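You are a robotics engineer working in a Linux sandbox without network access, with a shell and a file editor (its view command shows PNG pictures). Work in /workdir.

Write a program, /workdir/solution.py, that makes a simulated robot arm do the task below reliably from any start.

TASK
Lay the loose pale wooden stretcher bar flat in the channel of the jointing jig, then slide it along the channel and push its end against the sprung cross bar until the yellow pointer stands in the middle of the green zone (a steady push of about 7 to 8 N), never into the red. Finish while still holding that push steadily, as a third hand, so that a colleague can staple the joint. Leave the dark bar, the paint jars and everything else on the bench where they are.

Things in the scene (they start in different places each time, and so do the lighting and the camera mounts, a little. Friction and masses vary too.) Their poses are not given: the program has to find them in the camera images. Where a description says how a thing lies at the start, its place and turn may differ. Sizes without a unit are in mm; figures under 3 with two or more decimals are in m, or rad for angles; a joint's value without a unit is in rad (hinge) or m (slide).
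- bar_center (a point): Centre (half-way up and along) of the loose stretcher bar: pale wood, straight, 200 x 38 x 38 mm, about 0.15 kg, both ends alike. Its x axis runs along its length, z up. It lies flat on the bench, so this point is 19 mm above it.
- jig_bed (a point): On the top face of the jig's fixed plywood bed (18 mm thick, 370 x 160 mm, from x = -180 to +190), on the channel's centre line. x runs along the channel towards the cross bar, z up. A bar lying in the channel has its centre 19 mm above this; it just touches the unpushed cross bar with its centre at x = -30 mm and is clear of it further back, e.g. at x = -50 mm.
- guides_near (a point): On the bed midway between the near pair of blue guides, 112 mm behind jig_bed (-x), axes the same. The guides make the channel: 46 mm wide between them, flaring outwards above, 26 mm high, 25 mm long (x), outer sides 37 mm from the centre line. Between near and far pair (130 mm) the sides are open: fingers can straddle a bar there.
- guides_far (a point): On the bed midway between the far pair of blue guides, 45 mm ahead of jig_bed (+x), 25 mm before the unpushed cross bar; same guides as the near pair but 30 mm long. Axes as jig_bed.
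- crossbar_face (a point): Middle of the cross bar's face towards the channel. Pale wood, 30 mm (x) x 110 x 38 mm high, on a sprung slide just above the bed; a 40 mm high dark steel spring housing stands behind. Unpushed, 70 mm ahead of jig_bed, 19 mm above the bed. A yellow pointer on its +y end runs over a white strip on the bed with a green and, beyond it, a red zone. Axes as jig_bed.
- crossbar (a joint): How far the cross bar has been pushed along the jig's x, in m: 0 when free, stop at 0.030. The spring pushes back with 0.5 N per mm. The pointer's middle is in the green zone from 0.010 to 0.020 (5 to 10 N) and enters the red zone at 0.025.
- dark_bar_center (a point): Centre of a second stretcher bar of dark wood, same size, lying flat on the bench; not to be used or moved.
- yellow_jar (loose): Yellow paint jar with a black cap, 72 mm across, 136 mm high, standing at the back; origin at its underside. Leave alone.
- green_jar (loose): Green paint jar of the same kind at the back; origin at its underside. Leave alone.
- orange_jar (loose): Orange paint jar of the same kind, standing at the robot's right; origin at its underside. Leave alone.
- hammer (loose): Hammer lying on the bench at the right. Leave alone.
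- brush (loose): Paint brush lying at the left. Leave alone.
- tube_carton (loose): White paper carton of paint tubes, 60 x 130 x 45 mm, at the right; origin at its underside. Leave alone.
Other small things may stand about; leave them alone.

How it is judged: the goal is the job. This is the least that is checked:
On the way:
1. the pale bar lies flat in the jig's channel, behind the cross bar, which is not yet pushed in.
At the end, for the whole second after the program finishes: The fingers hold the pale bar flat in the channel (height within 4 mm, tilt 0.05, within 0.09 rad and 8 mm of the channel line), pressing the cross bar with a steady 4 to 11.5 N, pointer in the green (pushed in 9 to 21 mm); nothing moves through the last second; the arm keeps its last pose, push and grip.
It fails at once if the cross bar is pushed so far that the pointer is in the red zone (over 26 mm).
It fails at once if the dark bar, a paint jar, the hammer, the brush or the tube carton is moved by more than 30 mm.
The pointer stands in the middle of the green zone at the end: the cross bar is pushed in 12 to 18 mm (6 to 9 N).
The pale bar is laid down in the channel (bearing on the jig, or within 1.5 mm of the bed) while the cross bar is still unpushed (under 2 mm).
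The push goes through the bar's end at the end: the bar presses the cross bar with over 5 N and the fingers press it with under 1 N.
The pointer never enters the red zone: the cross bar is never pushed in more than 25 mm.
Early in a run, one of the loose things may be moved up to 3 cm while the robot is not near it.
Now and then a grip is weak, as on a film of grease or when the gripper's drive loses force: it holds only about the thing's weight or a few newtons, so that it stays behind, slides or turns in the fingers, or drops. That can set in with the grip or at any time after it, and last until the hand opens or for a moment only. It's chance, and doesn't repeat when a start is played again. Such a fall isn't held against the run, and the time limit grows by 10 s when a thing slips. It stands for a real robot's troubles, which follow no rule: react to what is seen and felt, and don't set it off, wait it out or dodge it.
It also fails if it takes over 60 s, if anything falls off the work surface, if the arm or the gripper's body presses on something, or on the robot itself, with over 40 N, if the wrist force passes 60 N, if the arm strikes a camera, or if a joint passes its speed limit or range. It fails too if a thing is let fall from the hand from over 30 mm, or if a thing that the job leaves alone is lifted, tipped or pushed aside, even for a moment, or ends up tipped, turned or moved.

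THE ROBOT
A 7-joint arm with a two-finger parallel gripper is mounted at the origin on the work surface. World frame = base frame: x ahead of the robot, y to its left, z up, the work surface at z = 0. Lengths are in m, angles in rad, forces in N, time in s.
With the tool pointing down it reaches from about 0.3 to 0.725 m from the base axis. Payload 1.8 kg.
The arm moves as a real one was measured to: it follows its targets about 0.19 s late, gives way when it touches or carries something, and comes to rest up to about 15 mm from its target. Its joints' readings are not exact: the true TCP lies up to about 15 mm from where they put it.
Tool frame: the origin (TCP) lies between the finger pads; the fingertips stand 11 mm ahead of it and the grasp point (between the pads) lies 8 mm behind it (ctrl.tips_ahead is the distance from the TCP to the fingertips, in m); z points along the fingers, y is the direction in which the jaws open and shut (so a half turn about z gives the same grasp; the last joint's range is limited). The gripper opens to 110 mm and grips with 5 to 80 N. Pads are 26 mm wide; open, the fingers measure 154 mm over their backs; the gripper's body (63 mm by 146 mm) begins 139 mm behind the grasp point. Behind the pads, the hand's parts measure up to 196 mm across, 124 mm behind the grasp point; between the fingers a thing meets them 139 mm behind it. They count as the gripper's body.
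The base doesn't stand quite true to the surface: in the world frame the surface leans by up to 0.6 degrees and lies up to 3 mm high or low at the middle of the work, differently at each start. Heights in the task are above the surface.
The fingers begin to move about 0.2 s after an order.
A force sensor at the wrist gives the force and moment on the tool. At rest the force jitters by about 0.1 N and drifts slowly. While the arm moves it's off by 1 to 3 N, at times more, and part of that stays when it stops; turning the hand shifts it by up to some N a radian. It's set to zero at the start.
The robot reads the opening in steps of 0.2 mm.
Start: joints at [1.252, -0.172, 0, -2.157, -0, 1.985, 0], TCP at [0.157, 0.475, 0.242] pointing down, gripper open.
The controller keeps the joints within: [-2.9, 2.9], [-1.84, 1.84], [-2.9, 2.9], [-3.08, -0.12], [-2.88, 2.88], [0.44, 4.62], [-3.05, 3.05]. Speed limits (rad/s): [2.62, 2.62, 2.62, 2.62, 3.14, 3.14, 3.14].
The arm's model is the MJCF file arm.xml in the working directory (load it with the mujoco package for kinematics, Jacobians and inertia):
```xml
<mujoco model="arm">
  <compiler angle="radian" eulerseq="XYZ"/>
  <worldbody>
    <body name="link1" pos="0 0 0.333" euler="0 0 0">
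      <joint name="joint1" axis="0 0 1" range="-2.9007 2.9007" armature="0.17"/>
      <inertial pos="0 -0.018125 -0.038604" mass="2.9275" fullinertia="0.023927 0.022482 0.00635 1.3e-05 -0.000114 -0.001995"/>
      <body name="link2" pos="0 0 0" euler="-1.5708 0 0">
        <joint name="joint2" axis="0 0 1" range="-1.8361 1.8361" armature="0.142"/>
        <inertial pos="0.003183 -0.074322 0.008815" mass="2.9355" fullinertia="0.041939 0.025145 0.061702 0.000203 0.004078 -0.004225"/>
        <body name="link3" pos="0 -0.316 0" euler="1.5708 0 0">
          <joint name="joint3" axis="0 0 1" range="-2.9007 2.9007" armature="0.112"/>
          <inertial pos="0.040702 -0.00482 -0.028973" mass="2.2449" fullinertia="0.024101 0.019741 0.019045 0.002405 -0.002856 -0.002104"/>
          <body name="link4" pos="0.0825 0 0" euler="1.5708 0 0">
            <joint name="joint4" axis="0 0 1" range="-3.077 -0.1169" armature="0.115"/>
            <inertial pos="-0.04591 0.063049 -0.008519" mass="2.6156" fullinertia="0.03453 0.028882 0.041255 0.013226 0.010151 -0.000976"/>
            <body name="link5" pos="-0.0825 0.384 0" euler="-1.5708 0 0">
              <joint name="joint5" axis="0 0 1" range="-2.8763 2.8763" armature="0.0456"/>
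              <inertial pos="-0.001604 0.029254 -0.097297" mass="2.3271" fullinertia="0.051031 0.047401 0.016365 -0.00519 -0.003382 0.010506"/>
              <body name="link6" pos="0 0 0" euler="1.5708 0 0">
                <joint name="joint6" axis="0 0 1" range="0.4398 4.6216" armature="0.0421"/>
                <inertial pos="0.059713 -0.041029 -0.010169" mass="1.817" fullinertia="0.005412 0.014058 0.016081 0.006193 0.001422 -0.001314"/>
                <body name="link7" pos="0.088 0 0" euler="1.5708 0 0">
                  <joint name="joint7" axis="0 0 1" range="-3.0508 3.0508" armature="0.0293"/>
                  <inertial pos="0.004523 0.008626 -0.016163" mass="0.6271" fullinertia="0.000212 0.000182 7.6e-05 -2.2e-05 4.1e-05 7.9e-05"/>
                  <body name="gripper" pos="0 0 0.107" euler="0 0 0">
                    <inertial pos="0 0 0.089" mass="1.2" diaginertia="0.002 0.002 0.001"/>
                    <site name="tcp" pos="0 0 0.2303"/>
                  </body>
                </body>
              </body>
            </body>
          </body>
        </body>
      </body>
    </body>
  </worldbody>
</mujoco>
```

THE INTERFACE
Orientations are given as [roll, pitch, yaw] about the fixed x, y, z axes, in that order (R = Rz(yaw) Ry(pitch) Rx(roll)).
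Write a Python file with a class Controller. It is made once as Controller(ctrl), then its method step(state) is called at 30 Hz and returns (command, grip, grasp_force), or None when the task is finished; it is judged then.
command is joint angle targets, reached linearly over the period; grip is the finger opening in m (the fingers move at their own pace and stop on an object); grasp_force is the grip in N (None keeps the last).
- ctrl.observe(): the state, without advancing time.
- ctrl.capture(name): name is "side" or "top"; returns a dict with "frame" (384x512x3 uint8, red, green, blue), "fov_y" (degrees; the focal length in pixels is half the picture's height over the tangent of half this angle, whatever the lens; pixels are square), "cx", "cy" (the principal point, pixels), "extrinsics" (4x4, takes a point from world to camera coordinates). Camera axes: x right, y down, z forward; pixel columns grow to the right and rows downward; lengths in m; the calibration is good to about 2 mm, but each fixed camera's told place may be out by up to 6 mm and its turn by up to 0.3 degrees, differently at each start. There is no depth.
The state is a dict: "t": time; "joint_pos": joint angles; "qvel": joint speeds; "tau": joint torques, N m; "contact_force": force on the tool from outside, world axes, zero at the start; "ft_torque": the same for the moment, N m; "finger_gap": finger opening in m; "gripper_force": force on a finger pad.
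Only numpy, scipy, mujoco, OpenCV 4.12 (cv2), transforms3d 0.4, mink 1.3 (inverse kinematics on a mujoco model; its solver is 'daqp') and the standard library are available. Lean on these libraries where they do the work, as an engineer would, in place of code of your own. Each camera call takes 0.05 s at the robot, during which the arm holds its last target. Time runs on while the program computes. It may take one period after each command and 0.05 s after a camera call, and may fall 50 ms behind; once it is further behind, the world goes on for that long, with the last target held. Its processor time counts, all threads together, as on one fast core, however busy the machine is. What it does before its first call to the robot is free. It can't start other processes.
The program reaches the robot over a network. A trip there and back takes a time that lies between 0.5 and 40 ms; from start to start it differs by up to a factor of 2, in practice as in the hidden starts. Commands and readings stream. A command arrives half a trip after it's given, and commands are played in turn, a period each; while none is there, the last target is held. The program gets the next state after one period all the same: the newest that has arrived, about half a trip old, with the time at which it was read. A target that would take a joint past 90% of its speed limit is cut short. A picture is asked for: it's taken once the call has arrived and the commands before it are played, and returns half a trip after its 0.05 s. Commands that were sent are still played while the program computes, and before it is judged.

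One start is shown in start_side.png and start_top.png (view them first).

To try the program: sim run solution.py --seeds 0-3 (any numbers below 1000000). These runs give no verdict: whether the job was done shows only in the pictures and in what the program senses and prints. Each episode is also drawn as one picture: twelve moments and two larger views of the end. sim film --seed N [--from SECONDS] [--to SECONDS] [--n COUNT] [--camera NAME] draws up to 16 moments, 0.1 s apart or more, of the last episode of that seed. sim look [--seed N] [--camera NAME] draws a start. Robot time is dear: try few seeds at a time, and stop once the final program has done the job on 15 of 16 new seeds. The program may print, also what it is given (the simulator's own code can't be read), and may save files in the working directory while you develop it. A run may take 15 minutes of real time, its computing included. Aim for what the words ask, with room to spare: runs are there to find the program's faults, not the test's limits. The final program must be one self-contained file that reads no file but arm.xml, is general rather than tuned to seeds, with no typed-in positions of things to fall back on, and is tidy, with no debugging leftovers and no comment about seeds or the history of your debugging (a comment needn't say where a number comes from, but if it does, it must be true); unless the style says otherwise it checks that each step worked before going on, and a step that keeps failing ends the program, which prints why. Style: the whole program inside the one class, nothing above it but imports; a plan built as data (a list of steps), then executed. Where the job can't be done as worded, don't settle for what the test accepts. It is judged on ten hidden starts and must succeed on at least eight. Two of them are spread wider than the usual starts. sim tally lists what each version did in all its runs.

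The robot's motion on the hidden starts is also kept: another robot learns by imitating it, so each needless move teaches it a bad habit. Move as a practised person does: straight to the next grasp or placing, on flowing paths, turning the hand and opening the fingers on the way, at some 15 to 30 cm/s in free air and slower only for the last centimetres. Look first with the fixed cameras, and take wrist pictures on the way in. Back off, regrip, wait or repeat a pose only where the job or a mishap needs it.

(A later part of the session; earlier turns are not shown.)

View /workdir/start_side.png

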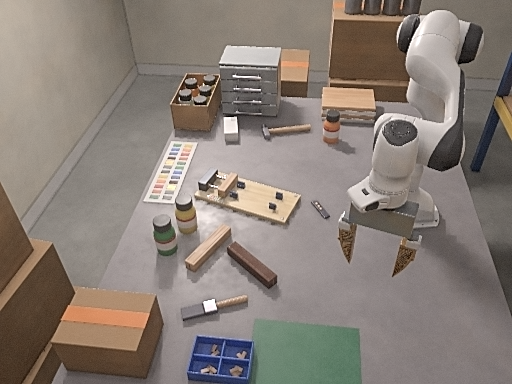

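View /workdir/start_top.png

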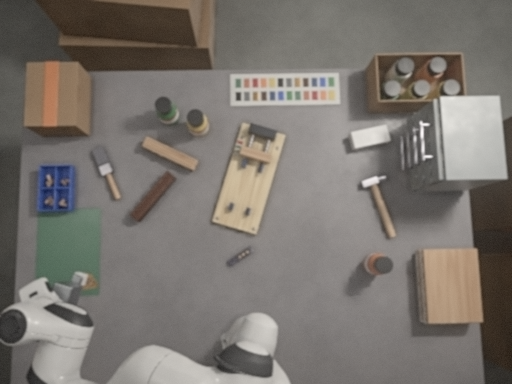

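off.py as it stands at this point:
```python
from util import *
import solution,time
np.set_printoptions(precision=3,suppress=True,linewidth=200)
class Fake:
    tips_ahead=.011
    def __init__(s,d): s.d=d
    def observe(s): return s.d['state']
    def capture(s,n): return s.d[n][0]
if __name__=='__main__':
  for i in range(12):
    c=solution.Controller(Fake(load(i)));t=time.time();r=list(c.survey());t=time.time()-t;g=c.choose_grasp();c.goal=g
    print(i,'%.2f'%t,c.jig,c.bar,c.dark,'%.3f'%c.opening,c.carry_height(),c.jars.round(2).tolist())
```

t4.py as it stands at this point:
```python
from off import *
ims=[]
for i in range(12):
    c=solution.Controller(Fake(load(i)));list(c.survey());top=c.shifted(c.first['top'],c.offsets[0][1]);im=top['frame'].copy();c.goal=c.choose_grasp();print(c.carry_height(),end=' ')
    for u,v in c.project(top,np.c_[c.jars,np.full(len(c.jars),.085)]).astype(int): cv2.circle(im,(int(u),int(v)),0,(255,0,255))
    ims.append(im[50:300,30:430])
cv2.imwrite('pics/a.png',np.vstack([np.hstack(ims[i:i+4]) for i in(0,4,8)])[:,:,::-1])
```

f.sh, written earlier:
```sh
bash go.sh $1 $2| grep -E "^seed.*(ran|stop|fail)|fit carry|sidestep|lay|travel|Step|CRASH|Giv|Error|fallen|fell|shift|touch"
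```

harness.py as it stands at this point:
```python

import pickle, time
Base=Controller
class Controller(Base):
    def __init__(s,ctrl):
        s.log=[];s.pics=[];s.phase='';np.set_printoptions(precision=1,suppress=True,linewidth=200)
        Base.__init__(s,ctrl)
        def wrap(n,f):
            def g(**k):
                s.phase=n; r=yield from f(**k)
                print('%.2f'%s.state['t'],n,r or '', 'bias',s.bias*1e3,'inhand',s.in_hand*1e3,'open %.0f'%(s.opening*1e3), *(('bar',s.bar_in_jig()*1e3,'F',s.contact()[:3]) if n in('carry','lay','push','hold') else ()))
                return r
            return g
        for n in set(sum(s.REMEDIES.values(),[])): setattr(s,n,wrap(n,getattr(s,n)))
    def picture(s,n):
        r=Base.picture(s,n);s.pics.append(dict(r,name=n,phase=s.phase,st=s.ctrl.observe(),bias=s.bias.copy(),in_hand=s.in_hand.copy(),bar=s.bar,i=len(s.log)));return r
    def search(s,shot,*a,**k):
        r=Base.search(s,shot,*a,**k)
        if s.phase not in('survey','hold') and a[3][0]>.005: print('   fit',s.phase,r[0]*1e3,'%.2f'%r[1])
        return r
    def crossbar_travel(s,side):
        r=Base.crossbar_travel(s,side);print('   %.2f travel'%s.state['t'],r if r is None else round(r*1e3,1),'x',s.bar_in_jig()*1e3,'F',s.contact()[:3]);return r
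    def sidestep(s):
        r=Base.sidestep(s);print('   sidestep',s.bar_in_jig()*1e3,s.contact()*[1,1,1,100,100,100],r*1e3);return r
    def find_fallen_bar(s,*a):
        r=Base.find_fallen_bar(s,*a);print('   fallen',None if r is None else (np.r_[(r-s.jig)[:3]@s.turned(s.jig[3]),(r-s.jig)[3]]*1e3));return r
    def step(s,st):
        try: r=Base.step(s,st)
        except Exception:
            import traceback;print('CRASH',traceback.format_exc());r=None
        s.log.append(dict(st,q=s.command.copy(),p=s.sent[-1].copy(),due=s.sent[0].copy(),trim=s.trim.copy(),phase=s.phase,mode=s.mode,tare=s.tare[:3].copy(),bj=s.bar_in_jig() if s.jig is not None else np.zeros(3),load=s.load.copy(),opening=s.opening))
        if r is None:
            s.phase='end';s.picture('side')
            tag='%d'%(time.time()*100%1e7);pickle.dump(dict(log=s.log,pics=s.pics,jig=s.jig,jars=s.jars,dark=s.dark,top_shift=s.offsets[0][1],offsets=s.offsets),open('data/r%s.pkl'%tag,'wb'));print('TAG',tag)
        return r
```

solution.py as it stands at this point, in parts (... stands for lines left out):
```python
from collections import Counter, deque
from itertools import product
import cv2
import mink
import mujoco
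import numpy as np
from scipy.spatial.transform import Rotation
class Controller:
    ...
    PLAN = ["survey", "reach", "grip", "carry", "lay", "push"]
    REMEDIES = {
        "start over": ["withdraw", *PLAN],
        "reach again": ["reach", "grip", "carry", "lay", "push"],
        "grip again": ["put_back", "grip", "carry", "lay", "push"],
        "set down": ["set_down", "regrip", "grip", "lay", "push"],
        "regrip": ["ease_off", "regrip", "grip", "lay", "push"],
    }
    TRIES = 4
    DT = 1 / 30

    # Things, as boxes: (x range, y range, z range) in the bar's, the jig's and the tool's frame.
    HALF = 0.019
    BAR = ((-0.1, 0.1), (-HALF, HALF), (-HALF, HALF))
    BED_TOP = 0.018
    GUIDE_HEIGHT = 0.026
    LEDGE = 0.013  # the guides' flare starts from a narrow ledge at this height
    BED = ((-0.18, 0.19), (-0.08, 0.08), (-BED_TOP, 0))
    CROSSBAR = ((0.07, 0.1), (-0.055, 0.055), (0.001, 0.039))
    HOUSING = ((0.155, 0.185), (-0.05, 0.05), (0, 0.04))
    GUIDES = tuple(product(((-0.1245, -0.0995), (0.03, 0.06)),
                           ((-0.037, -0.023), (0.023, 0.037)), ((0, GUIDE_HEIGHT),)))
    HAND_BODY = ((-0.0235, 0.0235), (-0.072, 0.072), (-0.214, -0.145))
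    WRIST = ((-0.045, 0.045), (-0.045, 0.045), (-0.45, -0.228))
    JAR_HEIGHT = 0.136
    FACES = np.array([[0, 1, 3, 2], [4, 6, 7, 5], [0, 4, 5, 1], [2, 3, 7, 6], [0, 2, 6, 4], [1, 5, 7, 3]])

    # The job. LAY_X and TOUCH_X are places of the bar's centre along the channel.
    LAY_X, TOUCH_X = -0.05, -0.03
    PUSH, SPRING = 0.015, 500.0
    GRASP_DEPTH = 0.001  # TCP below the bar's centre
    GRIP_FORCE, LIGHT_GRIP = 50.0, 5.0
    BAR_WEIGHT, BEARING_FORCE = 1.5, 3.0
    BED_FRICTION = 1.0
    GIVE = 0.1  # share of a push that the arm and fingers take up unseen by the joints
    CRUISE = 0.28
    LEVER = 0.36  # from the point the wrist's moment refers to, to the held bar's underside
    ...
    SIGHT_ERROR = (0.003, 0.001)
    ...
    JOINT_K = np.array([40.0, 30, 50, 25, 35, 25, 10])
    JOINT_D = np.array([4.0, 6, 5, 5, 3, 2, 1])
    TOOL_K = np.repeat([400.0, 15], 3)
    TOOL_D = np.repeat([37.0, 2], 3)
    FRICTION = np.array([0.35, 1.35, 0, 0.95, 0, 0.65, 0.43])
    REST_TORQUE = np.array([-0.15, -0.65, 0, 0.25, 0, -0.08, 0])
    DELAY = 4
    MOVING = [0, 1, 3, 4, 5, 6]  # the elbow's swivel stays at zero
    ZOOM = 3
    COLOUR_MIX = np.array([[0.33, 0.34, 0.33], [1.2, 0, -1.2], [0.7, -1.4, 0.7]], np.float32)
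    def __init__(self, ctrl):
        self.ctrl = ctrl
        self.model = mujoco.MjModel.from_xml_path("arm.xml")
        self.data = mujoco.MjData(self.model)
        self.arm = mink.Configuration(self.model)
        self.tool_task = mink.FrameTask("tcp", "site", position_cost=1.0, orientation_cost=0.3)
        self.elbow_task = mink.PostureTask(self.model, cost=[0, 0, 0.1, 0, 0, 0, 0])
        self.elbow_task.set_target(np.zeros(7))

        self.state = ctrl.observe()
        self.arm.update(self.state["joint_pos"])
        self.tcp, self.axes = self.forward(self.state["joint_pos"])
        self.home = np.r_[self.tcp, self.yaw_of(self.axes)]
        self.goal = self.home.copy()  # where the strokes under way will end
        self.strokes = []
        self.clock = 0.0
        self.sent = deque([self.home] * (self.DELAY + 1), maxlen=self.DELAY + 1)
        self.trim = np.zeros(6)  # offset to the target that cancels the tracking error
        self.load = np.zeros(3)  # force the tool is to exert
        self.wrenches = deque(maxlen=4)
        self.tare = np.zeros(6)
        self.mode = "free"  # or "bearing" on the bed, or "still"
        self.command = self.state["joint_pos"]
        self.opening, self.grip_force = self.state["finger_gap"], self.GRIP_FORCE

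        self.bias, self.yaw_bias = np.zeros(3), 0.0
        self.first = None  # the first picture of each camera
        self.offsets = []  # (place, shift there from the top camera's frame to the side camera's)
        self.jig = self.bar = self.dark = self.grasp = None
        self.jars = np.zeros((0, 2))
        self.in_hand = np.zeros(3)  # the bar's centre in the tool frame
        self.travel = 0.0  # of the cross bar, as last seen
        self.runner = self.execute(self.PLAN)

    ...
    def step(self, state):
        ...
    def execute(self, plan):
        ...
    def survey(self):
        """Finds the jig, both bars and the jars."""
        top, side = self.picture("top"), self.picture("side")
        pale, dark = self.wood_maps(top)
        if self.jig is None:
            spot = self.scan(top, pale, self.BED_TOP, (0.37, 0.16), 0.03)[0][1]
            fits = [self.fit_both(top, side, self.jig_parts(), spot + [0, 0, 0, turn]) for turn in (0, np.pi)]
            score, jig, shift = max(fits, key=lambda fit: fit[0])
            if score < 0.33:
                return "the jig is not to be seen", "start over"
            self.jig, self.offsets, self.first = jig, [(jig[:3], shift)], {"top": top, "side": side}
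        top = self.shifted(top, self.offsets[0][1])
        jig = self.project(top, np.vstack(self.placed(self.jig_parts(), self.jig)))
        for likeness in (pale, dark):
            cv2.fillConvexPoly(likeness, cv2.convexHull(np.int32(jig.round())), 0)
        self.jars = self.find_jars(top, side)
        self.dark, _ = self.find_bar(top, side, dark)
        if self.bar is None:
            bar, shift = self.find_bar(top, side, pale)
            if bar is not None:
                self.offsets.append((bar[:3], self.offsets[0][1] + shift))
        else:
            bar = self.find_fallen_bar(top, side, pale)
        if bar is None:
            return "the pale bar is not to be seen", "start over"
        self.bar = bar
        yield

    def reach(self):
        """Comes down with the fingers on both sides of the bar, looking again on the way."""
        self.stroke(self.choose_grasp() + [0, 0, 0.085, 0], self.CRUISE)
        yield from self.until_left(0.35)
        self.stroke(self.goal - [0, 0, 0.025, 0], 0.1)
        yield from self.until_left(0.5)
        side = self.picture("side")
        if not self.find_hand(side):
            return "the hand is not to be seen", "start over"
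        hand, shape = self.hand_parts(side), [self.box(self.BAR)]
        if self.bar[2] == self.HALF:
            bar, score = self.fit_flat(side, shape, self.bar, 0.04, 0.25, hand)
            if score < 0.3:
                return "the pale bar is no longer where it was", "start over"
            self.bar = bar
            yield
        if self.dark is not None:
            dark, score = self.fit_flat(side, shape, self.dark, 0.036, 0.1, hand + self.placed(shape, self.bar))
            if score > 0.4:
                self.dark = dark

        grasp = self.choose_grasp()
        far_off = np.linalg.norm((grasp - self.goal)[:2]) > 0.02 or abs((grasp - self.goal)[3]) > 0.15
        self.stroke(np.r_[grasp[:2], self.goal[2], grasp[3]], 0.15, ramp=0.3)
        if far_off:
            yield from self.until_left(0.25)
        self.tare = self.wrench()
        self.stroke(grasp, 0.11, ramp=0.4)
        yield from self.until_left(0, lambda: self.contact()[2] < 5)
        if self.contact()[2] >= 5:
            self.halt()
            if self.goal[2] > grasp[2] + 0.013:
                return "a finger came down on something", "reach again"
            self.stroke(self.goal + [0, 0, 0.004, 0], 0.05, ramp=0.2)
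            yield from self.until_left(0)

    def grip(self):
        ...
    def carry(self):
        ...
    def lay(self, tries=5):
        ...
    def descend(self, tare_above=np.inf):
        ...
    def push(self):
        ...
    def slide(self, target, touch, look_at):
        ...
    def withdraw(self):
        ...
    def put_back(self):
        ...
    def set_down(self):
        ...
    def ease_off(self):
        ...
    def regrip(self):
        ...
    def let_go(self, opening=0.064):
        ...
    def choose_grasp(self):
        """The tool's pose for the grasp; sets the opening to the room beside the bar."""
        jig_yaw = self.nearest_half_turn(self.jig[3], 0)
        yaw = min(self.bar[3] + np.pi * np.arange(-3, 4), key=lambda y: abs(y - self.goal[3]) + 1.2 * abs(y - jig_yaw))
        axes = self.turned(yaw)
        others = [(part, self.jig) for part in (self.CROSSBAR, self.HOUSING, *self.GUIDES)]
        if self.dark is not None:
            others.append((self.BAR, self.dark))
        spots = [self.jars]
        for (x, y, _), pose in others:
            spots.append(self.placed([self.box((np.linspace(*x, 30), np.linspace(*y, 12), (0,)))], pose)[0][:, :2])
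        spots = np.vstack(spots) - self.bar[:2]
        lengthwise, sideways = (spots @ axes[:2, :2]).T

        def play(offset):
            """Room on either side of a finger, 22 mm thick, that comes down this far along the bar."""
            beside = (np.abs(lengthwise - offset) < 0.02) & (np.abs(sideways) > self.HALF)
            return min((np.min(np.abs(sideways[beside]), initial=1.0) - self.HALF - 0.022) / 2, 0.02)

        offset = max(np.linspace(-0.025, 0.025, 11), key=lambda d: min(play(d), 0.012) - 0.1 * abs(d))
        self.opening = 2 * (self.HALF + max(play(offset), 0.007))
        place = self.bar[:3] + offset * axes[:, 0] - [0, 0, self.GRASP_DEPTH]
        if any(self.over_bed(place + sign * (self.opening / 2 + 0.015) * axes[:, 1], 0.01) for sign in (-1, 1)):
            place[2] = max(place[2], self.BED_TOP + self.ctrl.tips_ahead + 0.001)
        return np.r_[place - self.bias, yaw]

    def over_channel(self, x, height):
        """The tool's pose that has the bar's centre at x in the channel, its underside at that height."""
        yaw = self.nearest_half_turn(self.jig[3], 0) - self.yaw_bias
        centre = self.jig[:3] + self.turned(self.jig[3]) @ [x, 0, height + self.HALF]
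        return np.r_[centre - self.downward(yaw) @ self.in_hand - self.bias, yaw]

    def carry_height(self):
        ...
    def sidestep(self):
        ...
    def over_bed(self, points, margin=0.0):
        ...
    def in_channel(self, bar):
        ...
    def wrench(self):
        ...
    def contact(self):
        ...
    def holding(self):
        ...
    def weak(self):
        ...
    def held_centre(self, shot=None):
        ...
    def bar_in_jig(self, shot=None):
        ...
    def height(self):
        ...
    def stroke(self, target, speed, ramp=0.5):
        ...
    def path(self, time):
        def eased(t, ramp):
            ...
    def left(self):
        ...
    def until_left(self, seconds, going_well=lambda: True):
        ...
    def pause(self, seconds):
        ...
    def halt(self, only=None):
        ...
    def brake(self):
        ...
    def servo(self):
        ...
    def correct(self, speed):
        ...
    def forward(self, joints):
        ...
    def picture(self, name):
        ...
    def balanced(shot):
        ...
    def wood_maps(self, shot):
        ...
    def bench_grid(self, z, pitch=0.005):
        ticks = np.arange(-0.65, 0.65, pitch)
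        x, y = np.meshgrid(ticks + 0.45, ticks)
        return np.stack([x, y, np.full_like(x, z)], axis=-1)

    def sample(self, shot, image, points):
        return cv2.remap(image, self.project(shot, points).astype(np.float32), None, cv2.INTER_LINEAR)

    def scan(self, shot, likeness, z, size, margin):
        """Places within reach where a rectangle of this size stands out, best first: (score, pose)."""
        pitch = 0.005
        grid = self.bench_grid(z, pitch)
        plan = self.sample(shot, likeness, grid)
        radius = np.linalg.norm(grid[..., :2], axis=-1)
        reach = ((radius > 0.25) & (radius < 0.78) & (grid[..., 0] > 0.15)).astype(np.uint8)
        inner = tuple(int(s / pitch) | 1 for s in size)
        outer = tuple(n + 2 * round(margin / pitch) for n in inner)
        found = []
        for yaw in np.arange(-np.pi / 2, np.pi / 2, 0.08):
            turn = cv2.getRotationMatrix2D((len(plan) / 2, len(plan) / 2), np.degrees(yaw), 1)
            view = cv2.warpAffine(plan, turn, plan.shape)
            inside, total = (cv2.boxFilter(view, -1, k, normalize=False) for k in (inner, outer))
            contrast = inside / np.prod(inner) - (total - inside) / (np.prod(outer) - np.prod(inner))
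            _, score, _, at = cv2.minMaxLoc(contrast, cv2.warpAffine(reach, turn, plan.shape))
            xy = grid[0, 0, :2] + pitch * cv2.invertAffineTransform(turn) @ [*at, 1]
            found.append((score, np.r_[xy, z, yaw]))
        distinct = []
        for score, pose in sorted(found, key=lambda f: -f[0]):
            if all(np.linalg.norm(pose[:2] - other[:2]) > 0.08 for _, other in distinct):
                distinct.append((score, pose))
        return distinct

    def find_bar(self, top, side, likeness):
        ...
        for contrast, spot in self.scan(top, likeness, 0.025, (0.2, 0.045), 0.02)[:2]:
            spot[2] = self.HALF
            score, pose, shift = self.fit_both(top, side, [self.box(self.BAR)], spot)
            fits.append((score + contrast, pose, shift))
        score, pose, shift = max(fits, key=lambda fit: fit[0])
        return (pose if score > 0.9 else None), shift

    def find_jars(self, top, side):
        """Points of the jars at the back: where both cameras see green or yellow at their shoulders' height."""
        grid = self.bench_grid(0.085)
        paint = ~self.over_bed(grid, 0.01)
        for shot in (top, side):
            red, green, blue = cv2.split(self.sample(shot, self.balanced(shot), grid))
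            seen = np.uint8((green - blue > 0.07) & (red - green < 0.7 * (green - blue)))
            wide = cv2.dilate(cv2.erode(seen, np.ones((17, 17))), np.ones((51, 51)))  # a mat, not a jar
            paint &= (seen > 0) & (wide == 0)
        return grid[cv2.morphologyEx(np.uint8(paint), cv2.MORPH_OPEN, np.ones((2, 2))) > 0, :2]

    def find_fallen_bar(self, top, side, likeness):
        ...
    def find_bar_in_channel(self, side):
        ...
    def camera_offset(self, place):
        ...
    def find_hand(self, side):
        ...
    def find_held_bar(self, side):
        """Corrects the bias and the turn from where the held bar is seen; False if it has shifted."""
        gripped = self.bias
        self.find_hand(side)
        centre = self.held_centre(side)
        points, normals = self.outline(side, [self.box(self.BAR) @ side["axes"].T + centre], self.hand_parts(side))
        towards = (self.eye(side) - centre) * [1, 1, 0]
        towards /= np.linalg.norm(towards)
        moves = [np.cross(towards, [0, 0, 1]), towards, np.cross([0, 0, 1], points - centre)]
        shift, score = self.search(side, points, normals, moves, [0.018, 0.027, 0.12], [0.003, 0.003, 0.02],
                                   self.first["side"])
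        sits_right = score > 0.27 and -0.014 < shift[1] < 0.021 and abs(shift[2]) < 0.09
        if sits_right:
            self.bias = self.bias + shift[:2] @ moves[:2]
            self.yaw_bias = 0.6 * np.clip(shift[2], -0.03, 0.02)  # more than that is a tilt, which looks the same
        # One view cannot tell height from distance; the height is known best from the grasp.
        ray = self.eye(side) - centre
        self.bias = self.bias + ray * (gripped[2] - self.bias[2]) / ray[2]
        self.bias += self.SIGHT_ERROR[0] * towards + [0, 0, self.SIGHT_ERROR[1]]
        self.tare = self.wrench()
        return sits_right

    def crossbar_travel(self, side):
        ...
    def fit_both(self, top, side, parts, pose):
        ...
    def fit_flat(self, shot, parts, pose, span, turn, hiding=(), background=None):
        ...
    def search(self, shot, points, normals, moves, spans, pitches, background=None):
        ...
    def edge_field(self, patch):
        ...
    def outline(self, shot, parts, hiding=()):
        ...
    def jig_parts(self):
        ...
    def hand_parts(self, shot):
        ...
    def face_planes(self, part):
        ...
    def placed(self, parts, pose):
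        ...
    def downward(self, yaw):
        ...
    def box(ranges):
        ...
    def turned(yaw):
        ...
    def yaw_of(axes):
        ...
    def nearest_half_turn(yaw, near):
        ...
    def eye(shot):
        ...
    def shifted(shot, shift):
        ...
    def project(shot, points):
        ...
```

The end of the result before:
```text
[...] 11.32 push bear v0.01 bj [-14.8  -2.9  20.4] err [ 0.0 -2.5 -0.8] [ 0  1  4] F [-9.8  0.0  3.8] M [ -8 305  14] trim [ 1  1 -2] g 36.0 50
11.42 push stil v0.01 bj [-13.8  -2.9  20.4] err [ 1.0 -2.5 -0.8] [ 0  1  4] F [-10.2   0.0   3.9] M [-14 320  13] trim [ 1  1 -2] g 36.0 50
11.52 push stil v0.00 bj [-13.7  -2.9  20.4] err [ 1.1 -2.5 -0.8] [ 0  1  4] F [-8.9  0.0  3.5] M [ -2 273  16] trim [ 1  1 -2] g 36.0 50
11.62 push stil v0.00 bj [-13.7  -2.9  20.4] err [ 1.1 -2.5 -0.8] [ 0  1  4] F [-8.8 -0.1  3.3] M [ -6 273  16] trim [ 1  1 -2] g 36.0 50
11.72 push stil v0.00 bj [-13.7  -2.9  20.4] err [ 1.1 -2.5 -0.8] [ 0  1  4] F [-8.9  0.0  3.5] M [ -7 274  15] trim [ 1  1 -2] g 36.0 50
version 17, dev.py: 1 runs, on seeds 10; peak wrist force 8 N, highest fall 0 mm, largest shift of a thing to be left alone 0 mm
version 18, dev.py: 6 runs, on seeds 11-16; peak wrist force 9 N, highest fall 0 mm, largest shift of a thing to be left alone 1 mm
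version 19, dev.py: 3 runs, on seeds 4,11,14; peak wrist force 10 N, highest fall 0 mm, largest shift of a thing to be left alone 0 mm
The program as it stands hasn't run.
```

```bash
cd /workdir; sim tally | cut -c1-170; python - <<'E'
from off import *
ims=[]
for i in (12,13,15,16):
    D=pickle.load(open(f'data/run{i}.pkl','rb'));P=D['pics'];a,b,e=P[1]['frame'],P[2]['frame'],P[-1]['frame']
    d=np.clip(128+2*(e.astype(float)-a),0,255).astype(np.uint8)
    ims.append(cv2.resize(np.hstack([x[110:350,120:350] for x in(a,b,d)]),None,fx=1.45,fy=1.45));print(i,P[3]['bar'],D['dark'],[l['opening'] for l in D['log'] if l['phase']=='reach'][-1])
cv2.imwrite('pics/a.png',np.vstack([np.hstack(ims[:2]),np.hstack(ims[2:])])[:,:,::-1])
E
```

View /workdir/pics/a.png

```text
versions 1-7: 29 runs
version 8, dev.py: 1 runs, on seeds 6; peak wrist force 3 N, highest fall 68 mm, largest shift of a thing to be left alone 0 mm
version 9, dev.py: 1 runs, on seeds 7; peak wrist force 3 N, highest fall 33 mm, largest shift of a thing to be left alone 0 mm
version 10, dev.py: 1 runs, on seeds 8; peak wrist force 4 N, highest fall 37 mm, largest shift of a thing to be left alone 0 mm
version 11, dev.py: 1 runs, on seeds 9; peak wrist force 8 N, highest fall 0 mm, largest shift of a thing to be left alone 0 mm
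version 12, dev.py: 1 runs, on seeds 9; peak wrist force 8 N, highest fall 0 mm, largest shift of a thing to be left alone 0 mm
version 13, dev.py: 1 runs, on seeds 7; peak wrist force 8 N, highest fall 27 mm, largest shift of a thing to be left alone 0 mm
version 14, dev.py: 1 runs, on seeds 9; peak wrist force 14 N, highest fall 0 mm, largest shift of a thing to be left alone 0 mm
version 15, dev.py: 1 runs, on seeds 6; peak wrist force 18 N, highest fall 72 mm, largest shift of a thing to be left alone 0 mm
version 16, dev.py: 1 runs, on seeds 10; peak wrist force 10 N, highest fall 0 mm, largest shift of a thing to be left alone 0 mm
version 17, dev.py: 1 runs, on seeds 10; peak wrist force 8 N, highest fall 0 mm, largest shift of a thing to be left alone 0 mm
version 18, dev.py: 6 runs, on seeds 11-16; peak wrist force 9 N, highest fall 0 mm, largest shift of a thing to be left alone 1 mm
version 19, dev.py: 3 runs, on seeds 4,11,14; peak wrist force 10 N, highest fall 0 mm, largest shift of a thing to be left alone 0 mm
The program as it stands hasn't run.
12 [ 0.539  0.433  0.019 -0.076] [ 0.51   0.182  0.019 -0.094] 0.078
13 [0.491 0.421 0.019 0.218] [0.436 0.204 0.019 0.442] 0.078
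15 [0.475 0.076 0.019 1.384] [0.444 0.393 0.019 0.1  ] 0.078
16 [ 0.484  0.318  0.019 -0.895] [0.531 0.171 0.019 0.175] 0.078
```

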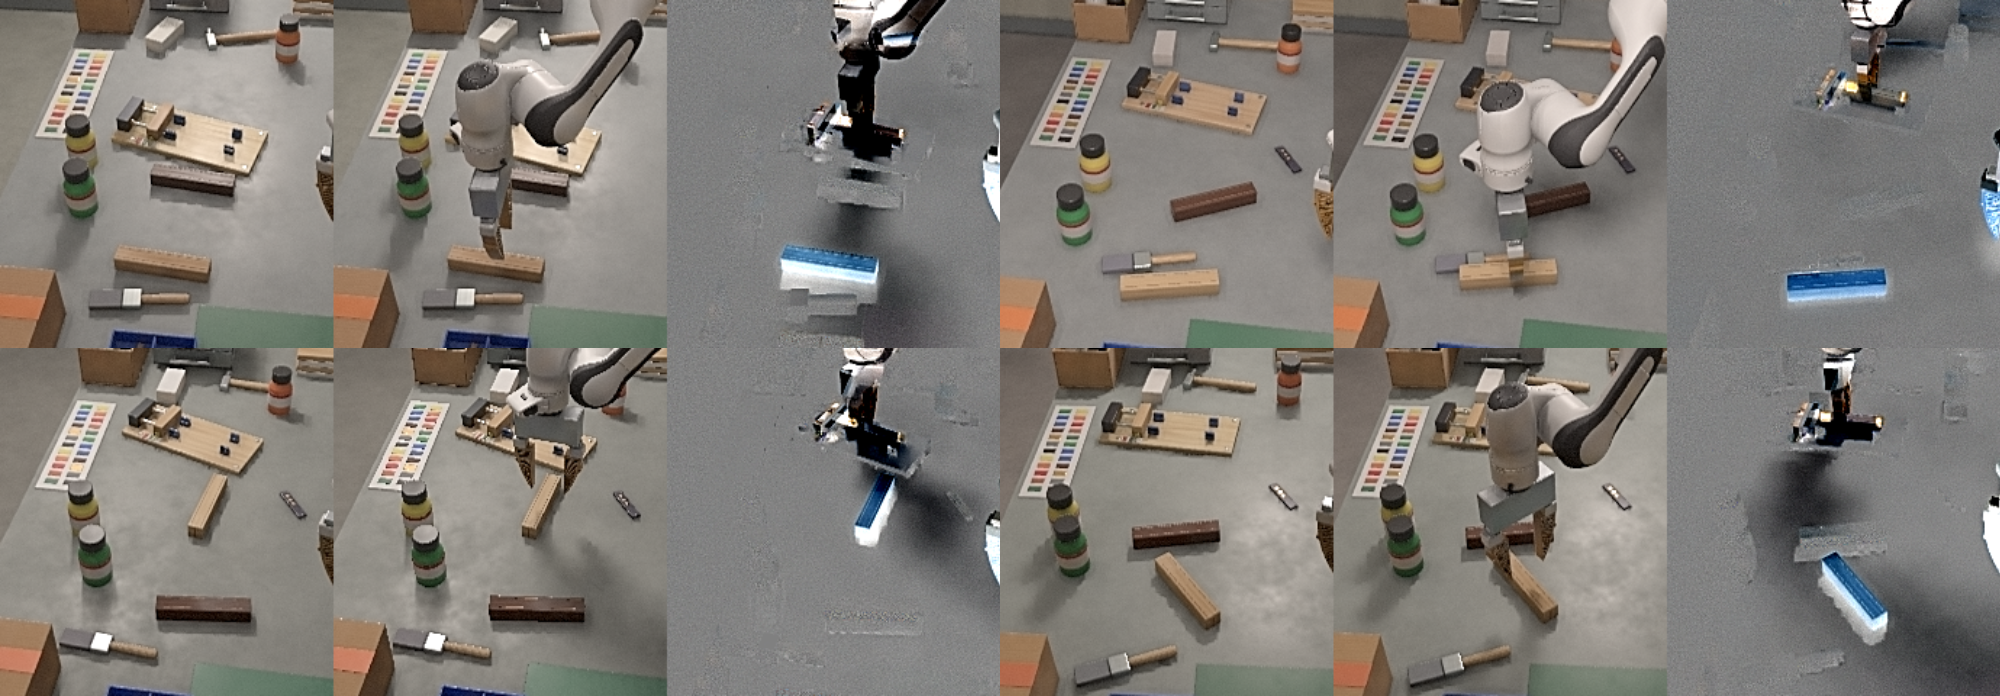

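```bash
cd /workdir; python - <<'E'
from off import *
ims=[]
for i in (0,2,3,5,7,9,10,11):
    c=solution.Controller(Fake(load(i)));list(c.survey());top=c.shifted(c.first['top'],c.offsets[1][1]);side=c.first['side'];pale,_=c.wood_maps(top)
    cv2.fillConvexPoly(pale,cv2.convexHull(np.int32(proj(top,c.placed([c.box(c.BAR)*[1.05,1.3,1]],c.bar)[0]).round())),0)
    S=c.scan(top,pale,.012,(.095,.02),.015);print([(round(a,2),b[:2].round(2).tolist()) for a,b in S[:4]]);p=[b for a,b in S if b[1]>.25][0]
    if i in(0,3,5,9):
      X,Y=np.meshgrid(np.arange(-.08,.17,.0005),np.arange(-.06,.06,.0005));r=[]
      for sh in(top,side):
        im=cv2.remap(sh['frame'],proj(sh,np.stack([X,Y,0*X],-1)@c.turned(p[3]).T+[p[0],p[1],0]).astype(np.float32),None,2)
        im[::20,::20]=(255,0,0);im[120,160]=(0,255,0);r.append(im)
      ims.append(np.vstack(r));print('yaw',p[3])
cv2.imwrite('pics/a.png',np.hstack(ims)[:,:,::-1])
E
```

View /workdir/pics/a.png

```text
[(0.71, [0.37, -0.47]), (0.64, [0.47, -0.48]), (0.5, [0.51, 0.49]), (0.49, [0.26, -0.64])]
yaw -0.3707963267948955
[(0.68, [0.52, -0.46]), (0.66, [0.41, -0.45]), (0.64, [0.54, 0.5]), (0.46, [0.26, -0.35])]
[(0.71, [0.39, -0.45]), (0.6, [0.57, 0.47]), (0.57, [0.5, -0.44]), (0.48, [0.65, -0.25])]
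yaw 0.2692036732051051
[(0.66, [0.43, -0.53]), (0.66, [0.52, -0.51]), (0.59, [0.54, 0.53]), (0.49, [0.76, 0.18])]
yaw -0.21079632679489535
[(0.72, [0.34, -0.44]), (0.66, [0.44, -0.46]), (0.66, [0.58, 0.51]), (0.48, [0.24, -0.44])]
[(0.56, [0.39, -0.45]), (0.5, [0.51, 0.49]), (0.44, [0.27, -0.36]), (0.44, [0.27, -0.63])]
yaw 0.029203673205104863
[(0.72, [0.46, -0.46]), (0.67, [0.37, -0.46]), (0.51, [0.53, 0.53]), (0.49, [0.27, -0.64])]
[(0.62, [0.5, -0.47]), (0.53, [0.28, -0.64]), (0.49, [0.41, -0.5]), (0.41, [0.65, -0.24])]
```

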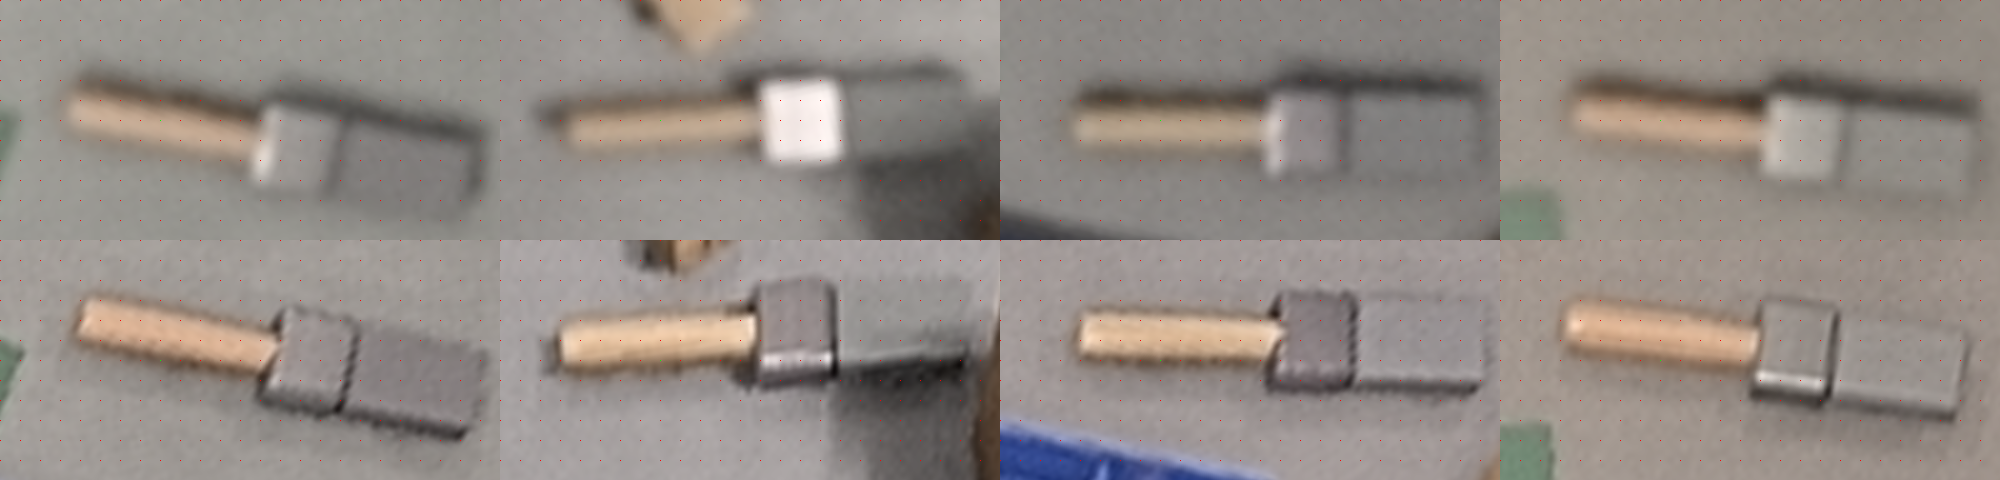

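```bash
cd /workdir; python - <<'E'
exec(open('ed.py').read())
rep("    HAND_BODY =","""    BRUSH = (((-0.05, 0.048), (-0.0095, 0.0095), (0.002, 0.02)),  # handle, ferrule, bristles
             ((0.048, 0.086), (-0.02, 0.02), (0.003, 0.017)),
             ((0.086, 0.151), (-0.02, 0.02), (0.004, 0.014)))
    HAND_BODY =""")
rep("in the bar's, the jig's and the tool's frame","in their own frames")
rep("self.jig = self.bar = self.dark = self.grasp = None","self.jig = self.bar = self.grasp = None\n        self.others = []  # (boxes, pose) of the dark bar and the brush")
rep('"""Finds the jig, both bars and the jars."""','"""Finds the jig, the pale bar and the things that may be in the way."""')
cut("        jig = self.project(top","        yield\n\n    def reach",'''        for likeness in (pale, dark):
            self.blank(top, likeness, self.placed(self.jig_parts(), self.jig))
        if self.bar is None:
            bar, shift = self.find_bar(top, side, pale)
            if bar is not None:
                self.offsets.append((bar[:3], self.offsets[0][1] + shift))
        else:
            bar = self.find_fallen_bar(top, side, pale)
        if bar is None:
            return "the pale bar is not to be seen", "start over"
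        self.bar = bar
        top = self.shifted(top, self.camera_offset(bar[:3]) - self.offsets[0][1])
        self.jars = self.find_jars(top, side)
        others = [((self.BAR,), self.find_bar(top, side, dark)[0]), (self.BRUSH, self.find_brush(top, side, pale))]
        self.others = [(boxes, pose) for boxes, pose in others if pose is not None]
''')
cut("        if self.dark is not None:\n            dark, score","        grasp = self.choose_grasp()\n        far",'''        for boxes, pose in list(self.others):
            if np.linalg.norm((pose - self.bar)[:2]) < 0.25:
                parts = [self.box(part) for part in boxes]
                now, score = self.fit_flat(side, parts, pose, 0.036, 0.08, hand + self.placed(shape, self.bar))
                if score > 0.3 and np.linalg.norm((now - pose)[:2]) > 0.004:
                    self.others.append((boxes, now))
                yield

''')
cut("        others = [(part, self.jig)","    def over_channel",'''        things = [((self.BED, self.CROSSBAR, self.HOUSING, *self.GUIDES), self.jig), *self.others]
        tops = [np.c_[self.jars, np.full(len(self.jars), self.JAR_HEIGHT)]]
        for boxes, pose in things:
            tops += self.placed([self.box((np.linspace(*x, 40), np.linspace(*y, 12), z[1:])) for x, y, z in boxes], pose)
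        lengthwise, sideways, heights = ((np.vstack(tops) - self.bar[:3]) @ axes).T

        def play(offset, tips):
            """Room on either side of a finger that comes down this far along the bar, to this height."""
            beside = (np.abs(lengthwise - offset) < 0.02) & (np.abs(sideways) > self.HALF) & (heights > tips + 0.001)
            return min((np.min(np.abs(sideways[beside]), initial=1.0) - self.HALF - self.FINGER) / 2, 0.02)

        # A shallow grasp keeps the fingertips above low things, such as the brush or the bed.
        deep = -self.GRASP_DEPTH - self.ctrl.tips_ahead
        offset, tips = max(product(np.linspace(-0.025, 0.025, 11), (deep, 0.001)),
                           key=lambda c: min(play(*c), 0.012) - 0.1 * abs(c[0]) - 0.006 * (c[1] > deep))
        self.opening = 2 * (self.HALF + max(play(offset, tips), 0.005))
        return np.r_[self.bar[:3] + axes @ [offset, 0, tips + self.ctrl.tips_ahead] - self.bias, yaw]

''')
rep("    JAR_HEIGHT = 0.136\n","    FINGER = 0.022  # thickness at the pad\n    JAR_HEIGHT = 0.136\n")
rep("    def find_jars",'''    def find_brush(self, top, side, likeness):
        """The pose of the brush, found by its handle, if that lies near the bar; else None."""
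        self.blank(top, likeness, self.placed([self.box(self.BAR) * [1.05, 1.25, 1]], self.bar))
        spots = self.scan(top, likeness, 0.012, (0.095, 0.02), 0.015, around=self.bar)
        parts, fits = [self.box(part) for part in self.BRUSH], []
        for (contrast, spot), turn in product(spots[:1], (0, np.pi)):
            if contrast > 0.25:
                rough, _ = self.fit_flat(top, parts, spot * [1, 1, 0, 1] + [0, 0, 0, turn], 0.012, 0.25)
                fits.append(self.fit_flat(side, parts, rough, 0.008, 0.04, self.placed([self.box(self.BAR)], self.bar)))
        return max(fits, key=lambda fit: fit[1], default=(None, 0))[0]

    def find_jars''')
rep("    def scan(self, shot, likeness, z, size, margin):",'''    def blank(self, shot, likeness, parts):
        """Wipes a known thing from a likeness map."""
        cv2.fillConvexPoly(likeness, cv2.convexHull(np.int32(self.project(shot, np.vstack(parts)).round())), 0)

    def scan(self, shot, likeness, z, size, margin, around=None):''')
rep("        inner = tuple","        if around is not None:\n            reach &= np.linalg.norm(grid[..., :2] - around[:2], axis=-1) < 0.25\n        inner = tuple")
rep("[0.018, 0.027, 0.12]","[0.018, 0.027, 0.14]");rep("abs(shift[2]) < 0.09","abs(shift[2]) < 0.11")
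save()
E
sed -i 's/dark=s.dark,/others=s.others,/' harness.py
cat > t4.py <<'E'
from off import *
import glob
ims=[]
S=[load(i) for i in range(12)]+[(lambda P:dict(state=P[0]['st'],top=[P[0]],side=[P[1]]))(pickle.load(open(f'data/run{i}.pkl','rb'))['pics']) for i in (12,13,15,16)]
for d in S:
    c=solution.Controller(Fake(d));t=time.time();list(c.survey());t=time.time()-t;sh=c.first['side'];im=cv2.resize(sh['frame'],None,fx=2,fy=2);t1=time.time();c.goal=c.choose_grasp();t1=time.time()-t1;print('%.2f %.3f'%(t,t1),c.carry_height(),round(c.opening,3),(c.goal-c.bar)[:3])
    for b,p in c.others:
      for u,v in ((c.project(sh,c.outline(sh,c.placed([c.box(x) for x in b],p))[0])+.5)*2).astype(int): cv2.circle(im,(int(u),int(v)),0,(0,255,0))
    ims.append(im[400:700,260:660])
cv2.imwrite('pics/a.png',np.vstack([np.hstack(ims[i:i+4]) for i in(0,4,8,12)])[:,:,::-1])
E
OMP_NUM_THREADS=1 python t4.py
```

View /workdir/pics/a.png

```text
0.54 0.003 0.095 0.078 [ 0.     0.    -0.001]
0.55 0.003 0.095 0.078 [ 0.     0.    -0.001]
0.55 0.003 0.095 0.078 [ 0.     0.    -0.001]
0.53 0.003 0.095 0.078 [ 0.     0.    -0.001]
0.53 0.003 0.095 0.078 [ 0.     0.    -0.001]
0.50 0.002 0.095 0.078 [ 0.     0.    -0.001]
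0.51 0.003 0.095 0.078 [ 0.     0.    -0.001]
0.54 0.003 0.095 0.078 [ 0.     0.    -0.001]
0.50 0.003 0.095 0.078 [ 0.     0.    -0.001]
0.47 0.003 0.095 0.072 [ 0.     0.    -0.001]
0.48 0.003 0.095 0.078 [ 0.     0.    -0.001]
0.53 0.003 0.095 0.078 [ 0.     0.    -0.001]
0.51 0.003 0.095 0.066 [ 0.     0.    -0.001]
0.51 0.003 0.095 0.059 [ 0.     0.    -0.001]
0.47 0.003 0.095 0.078 [ 0.     0.    -0.001]
0.53 0.003 0.095 0.078 [ 0.     0.    -0.001]
```

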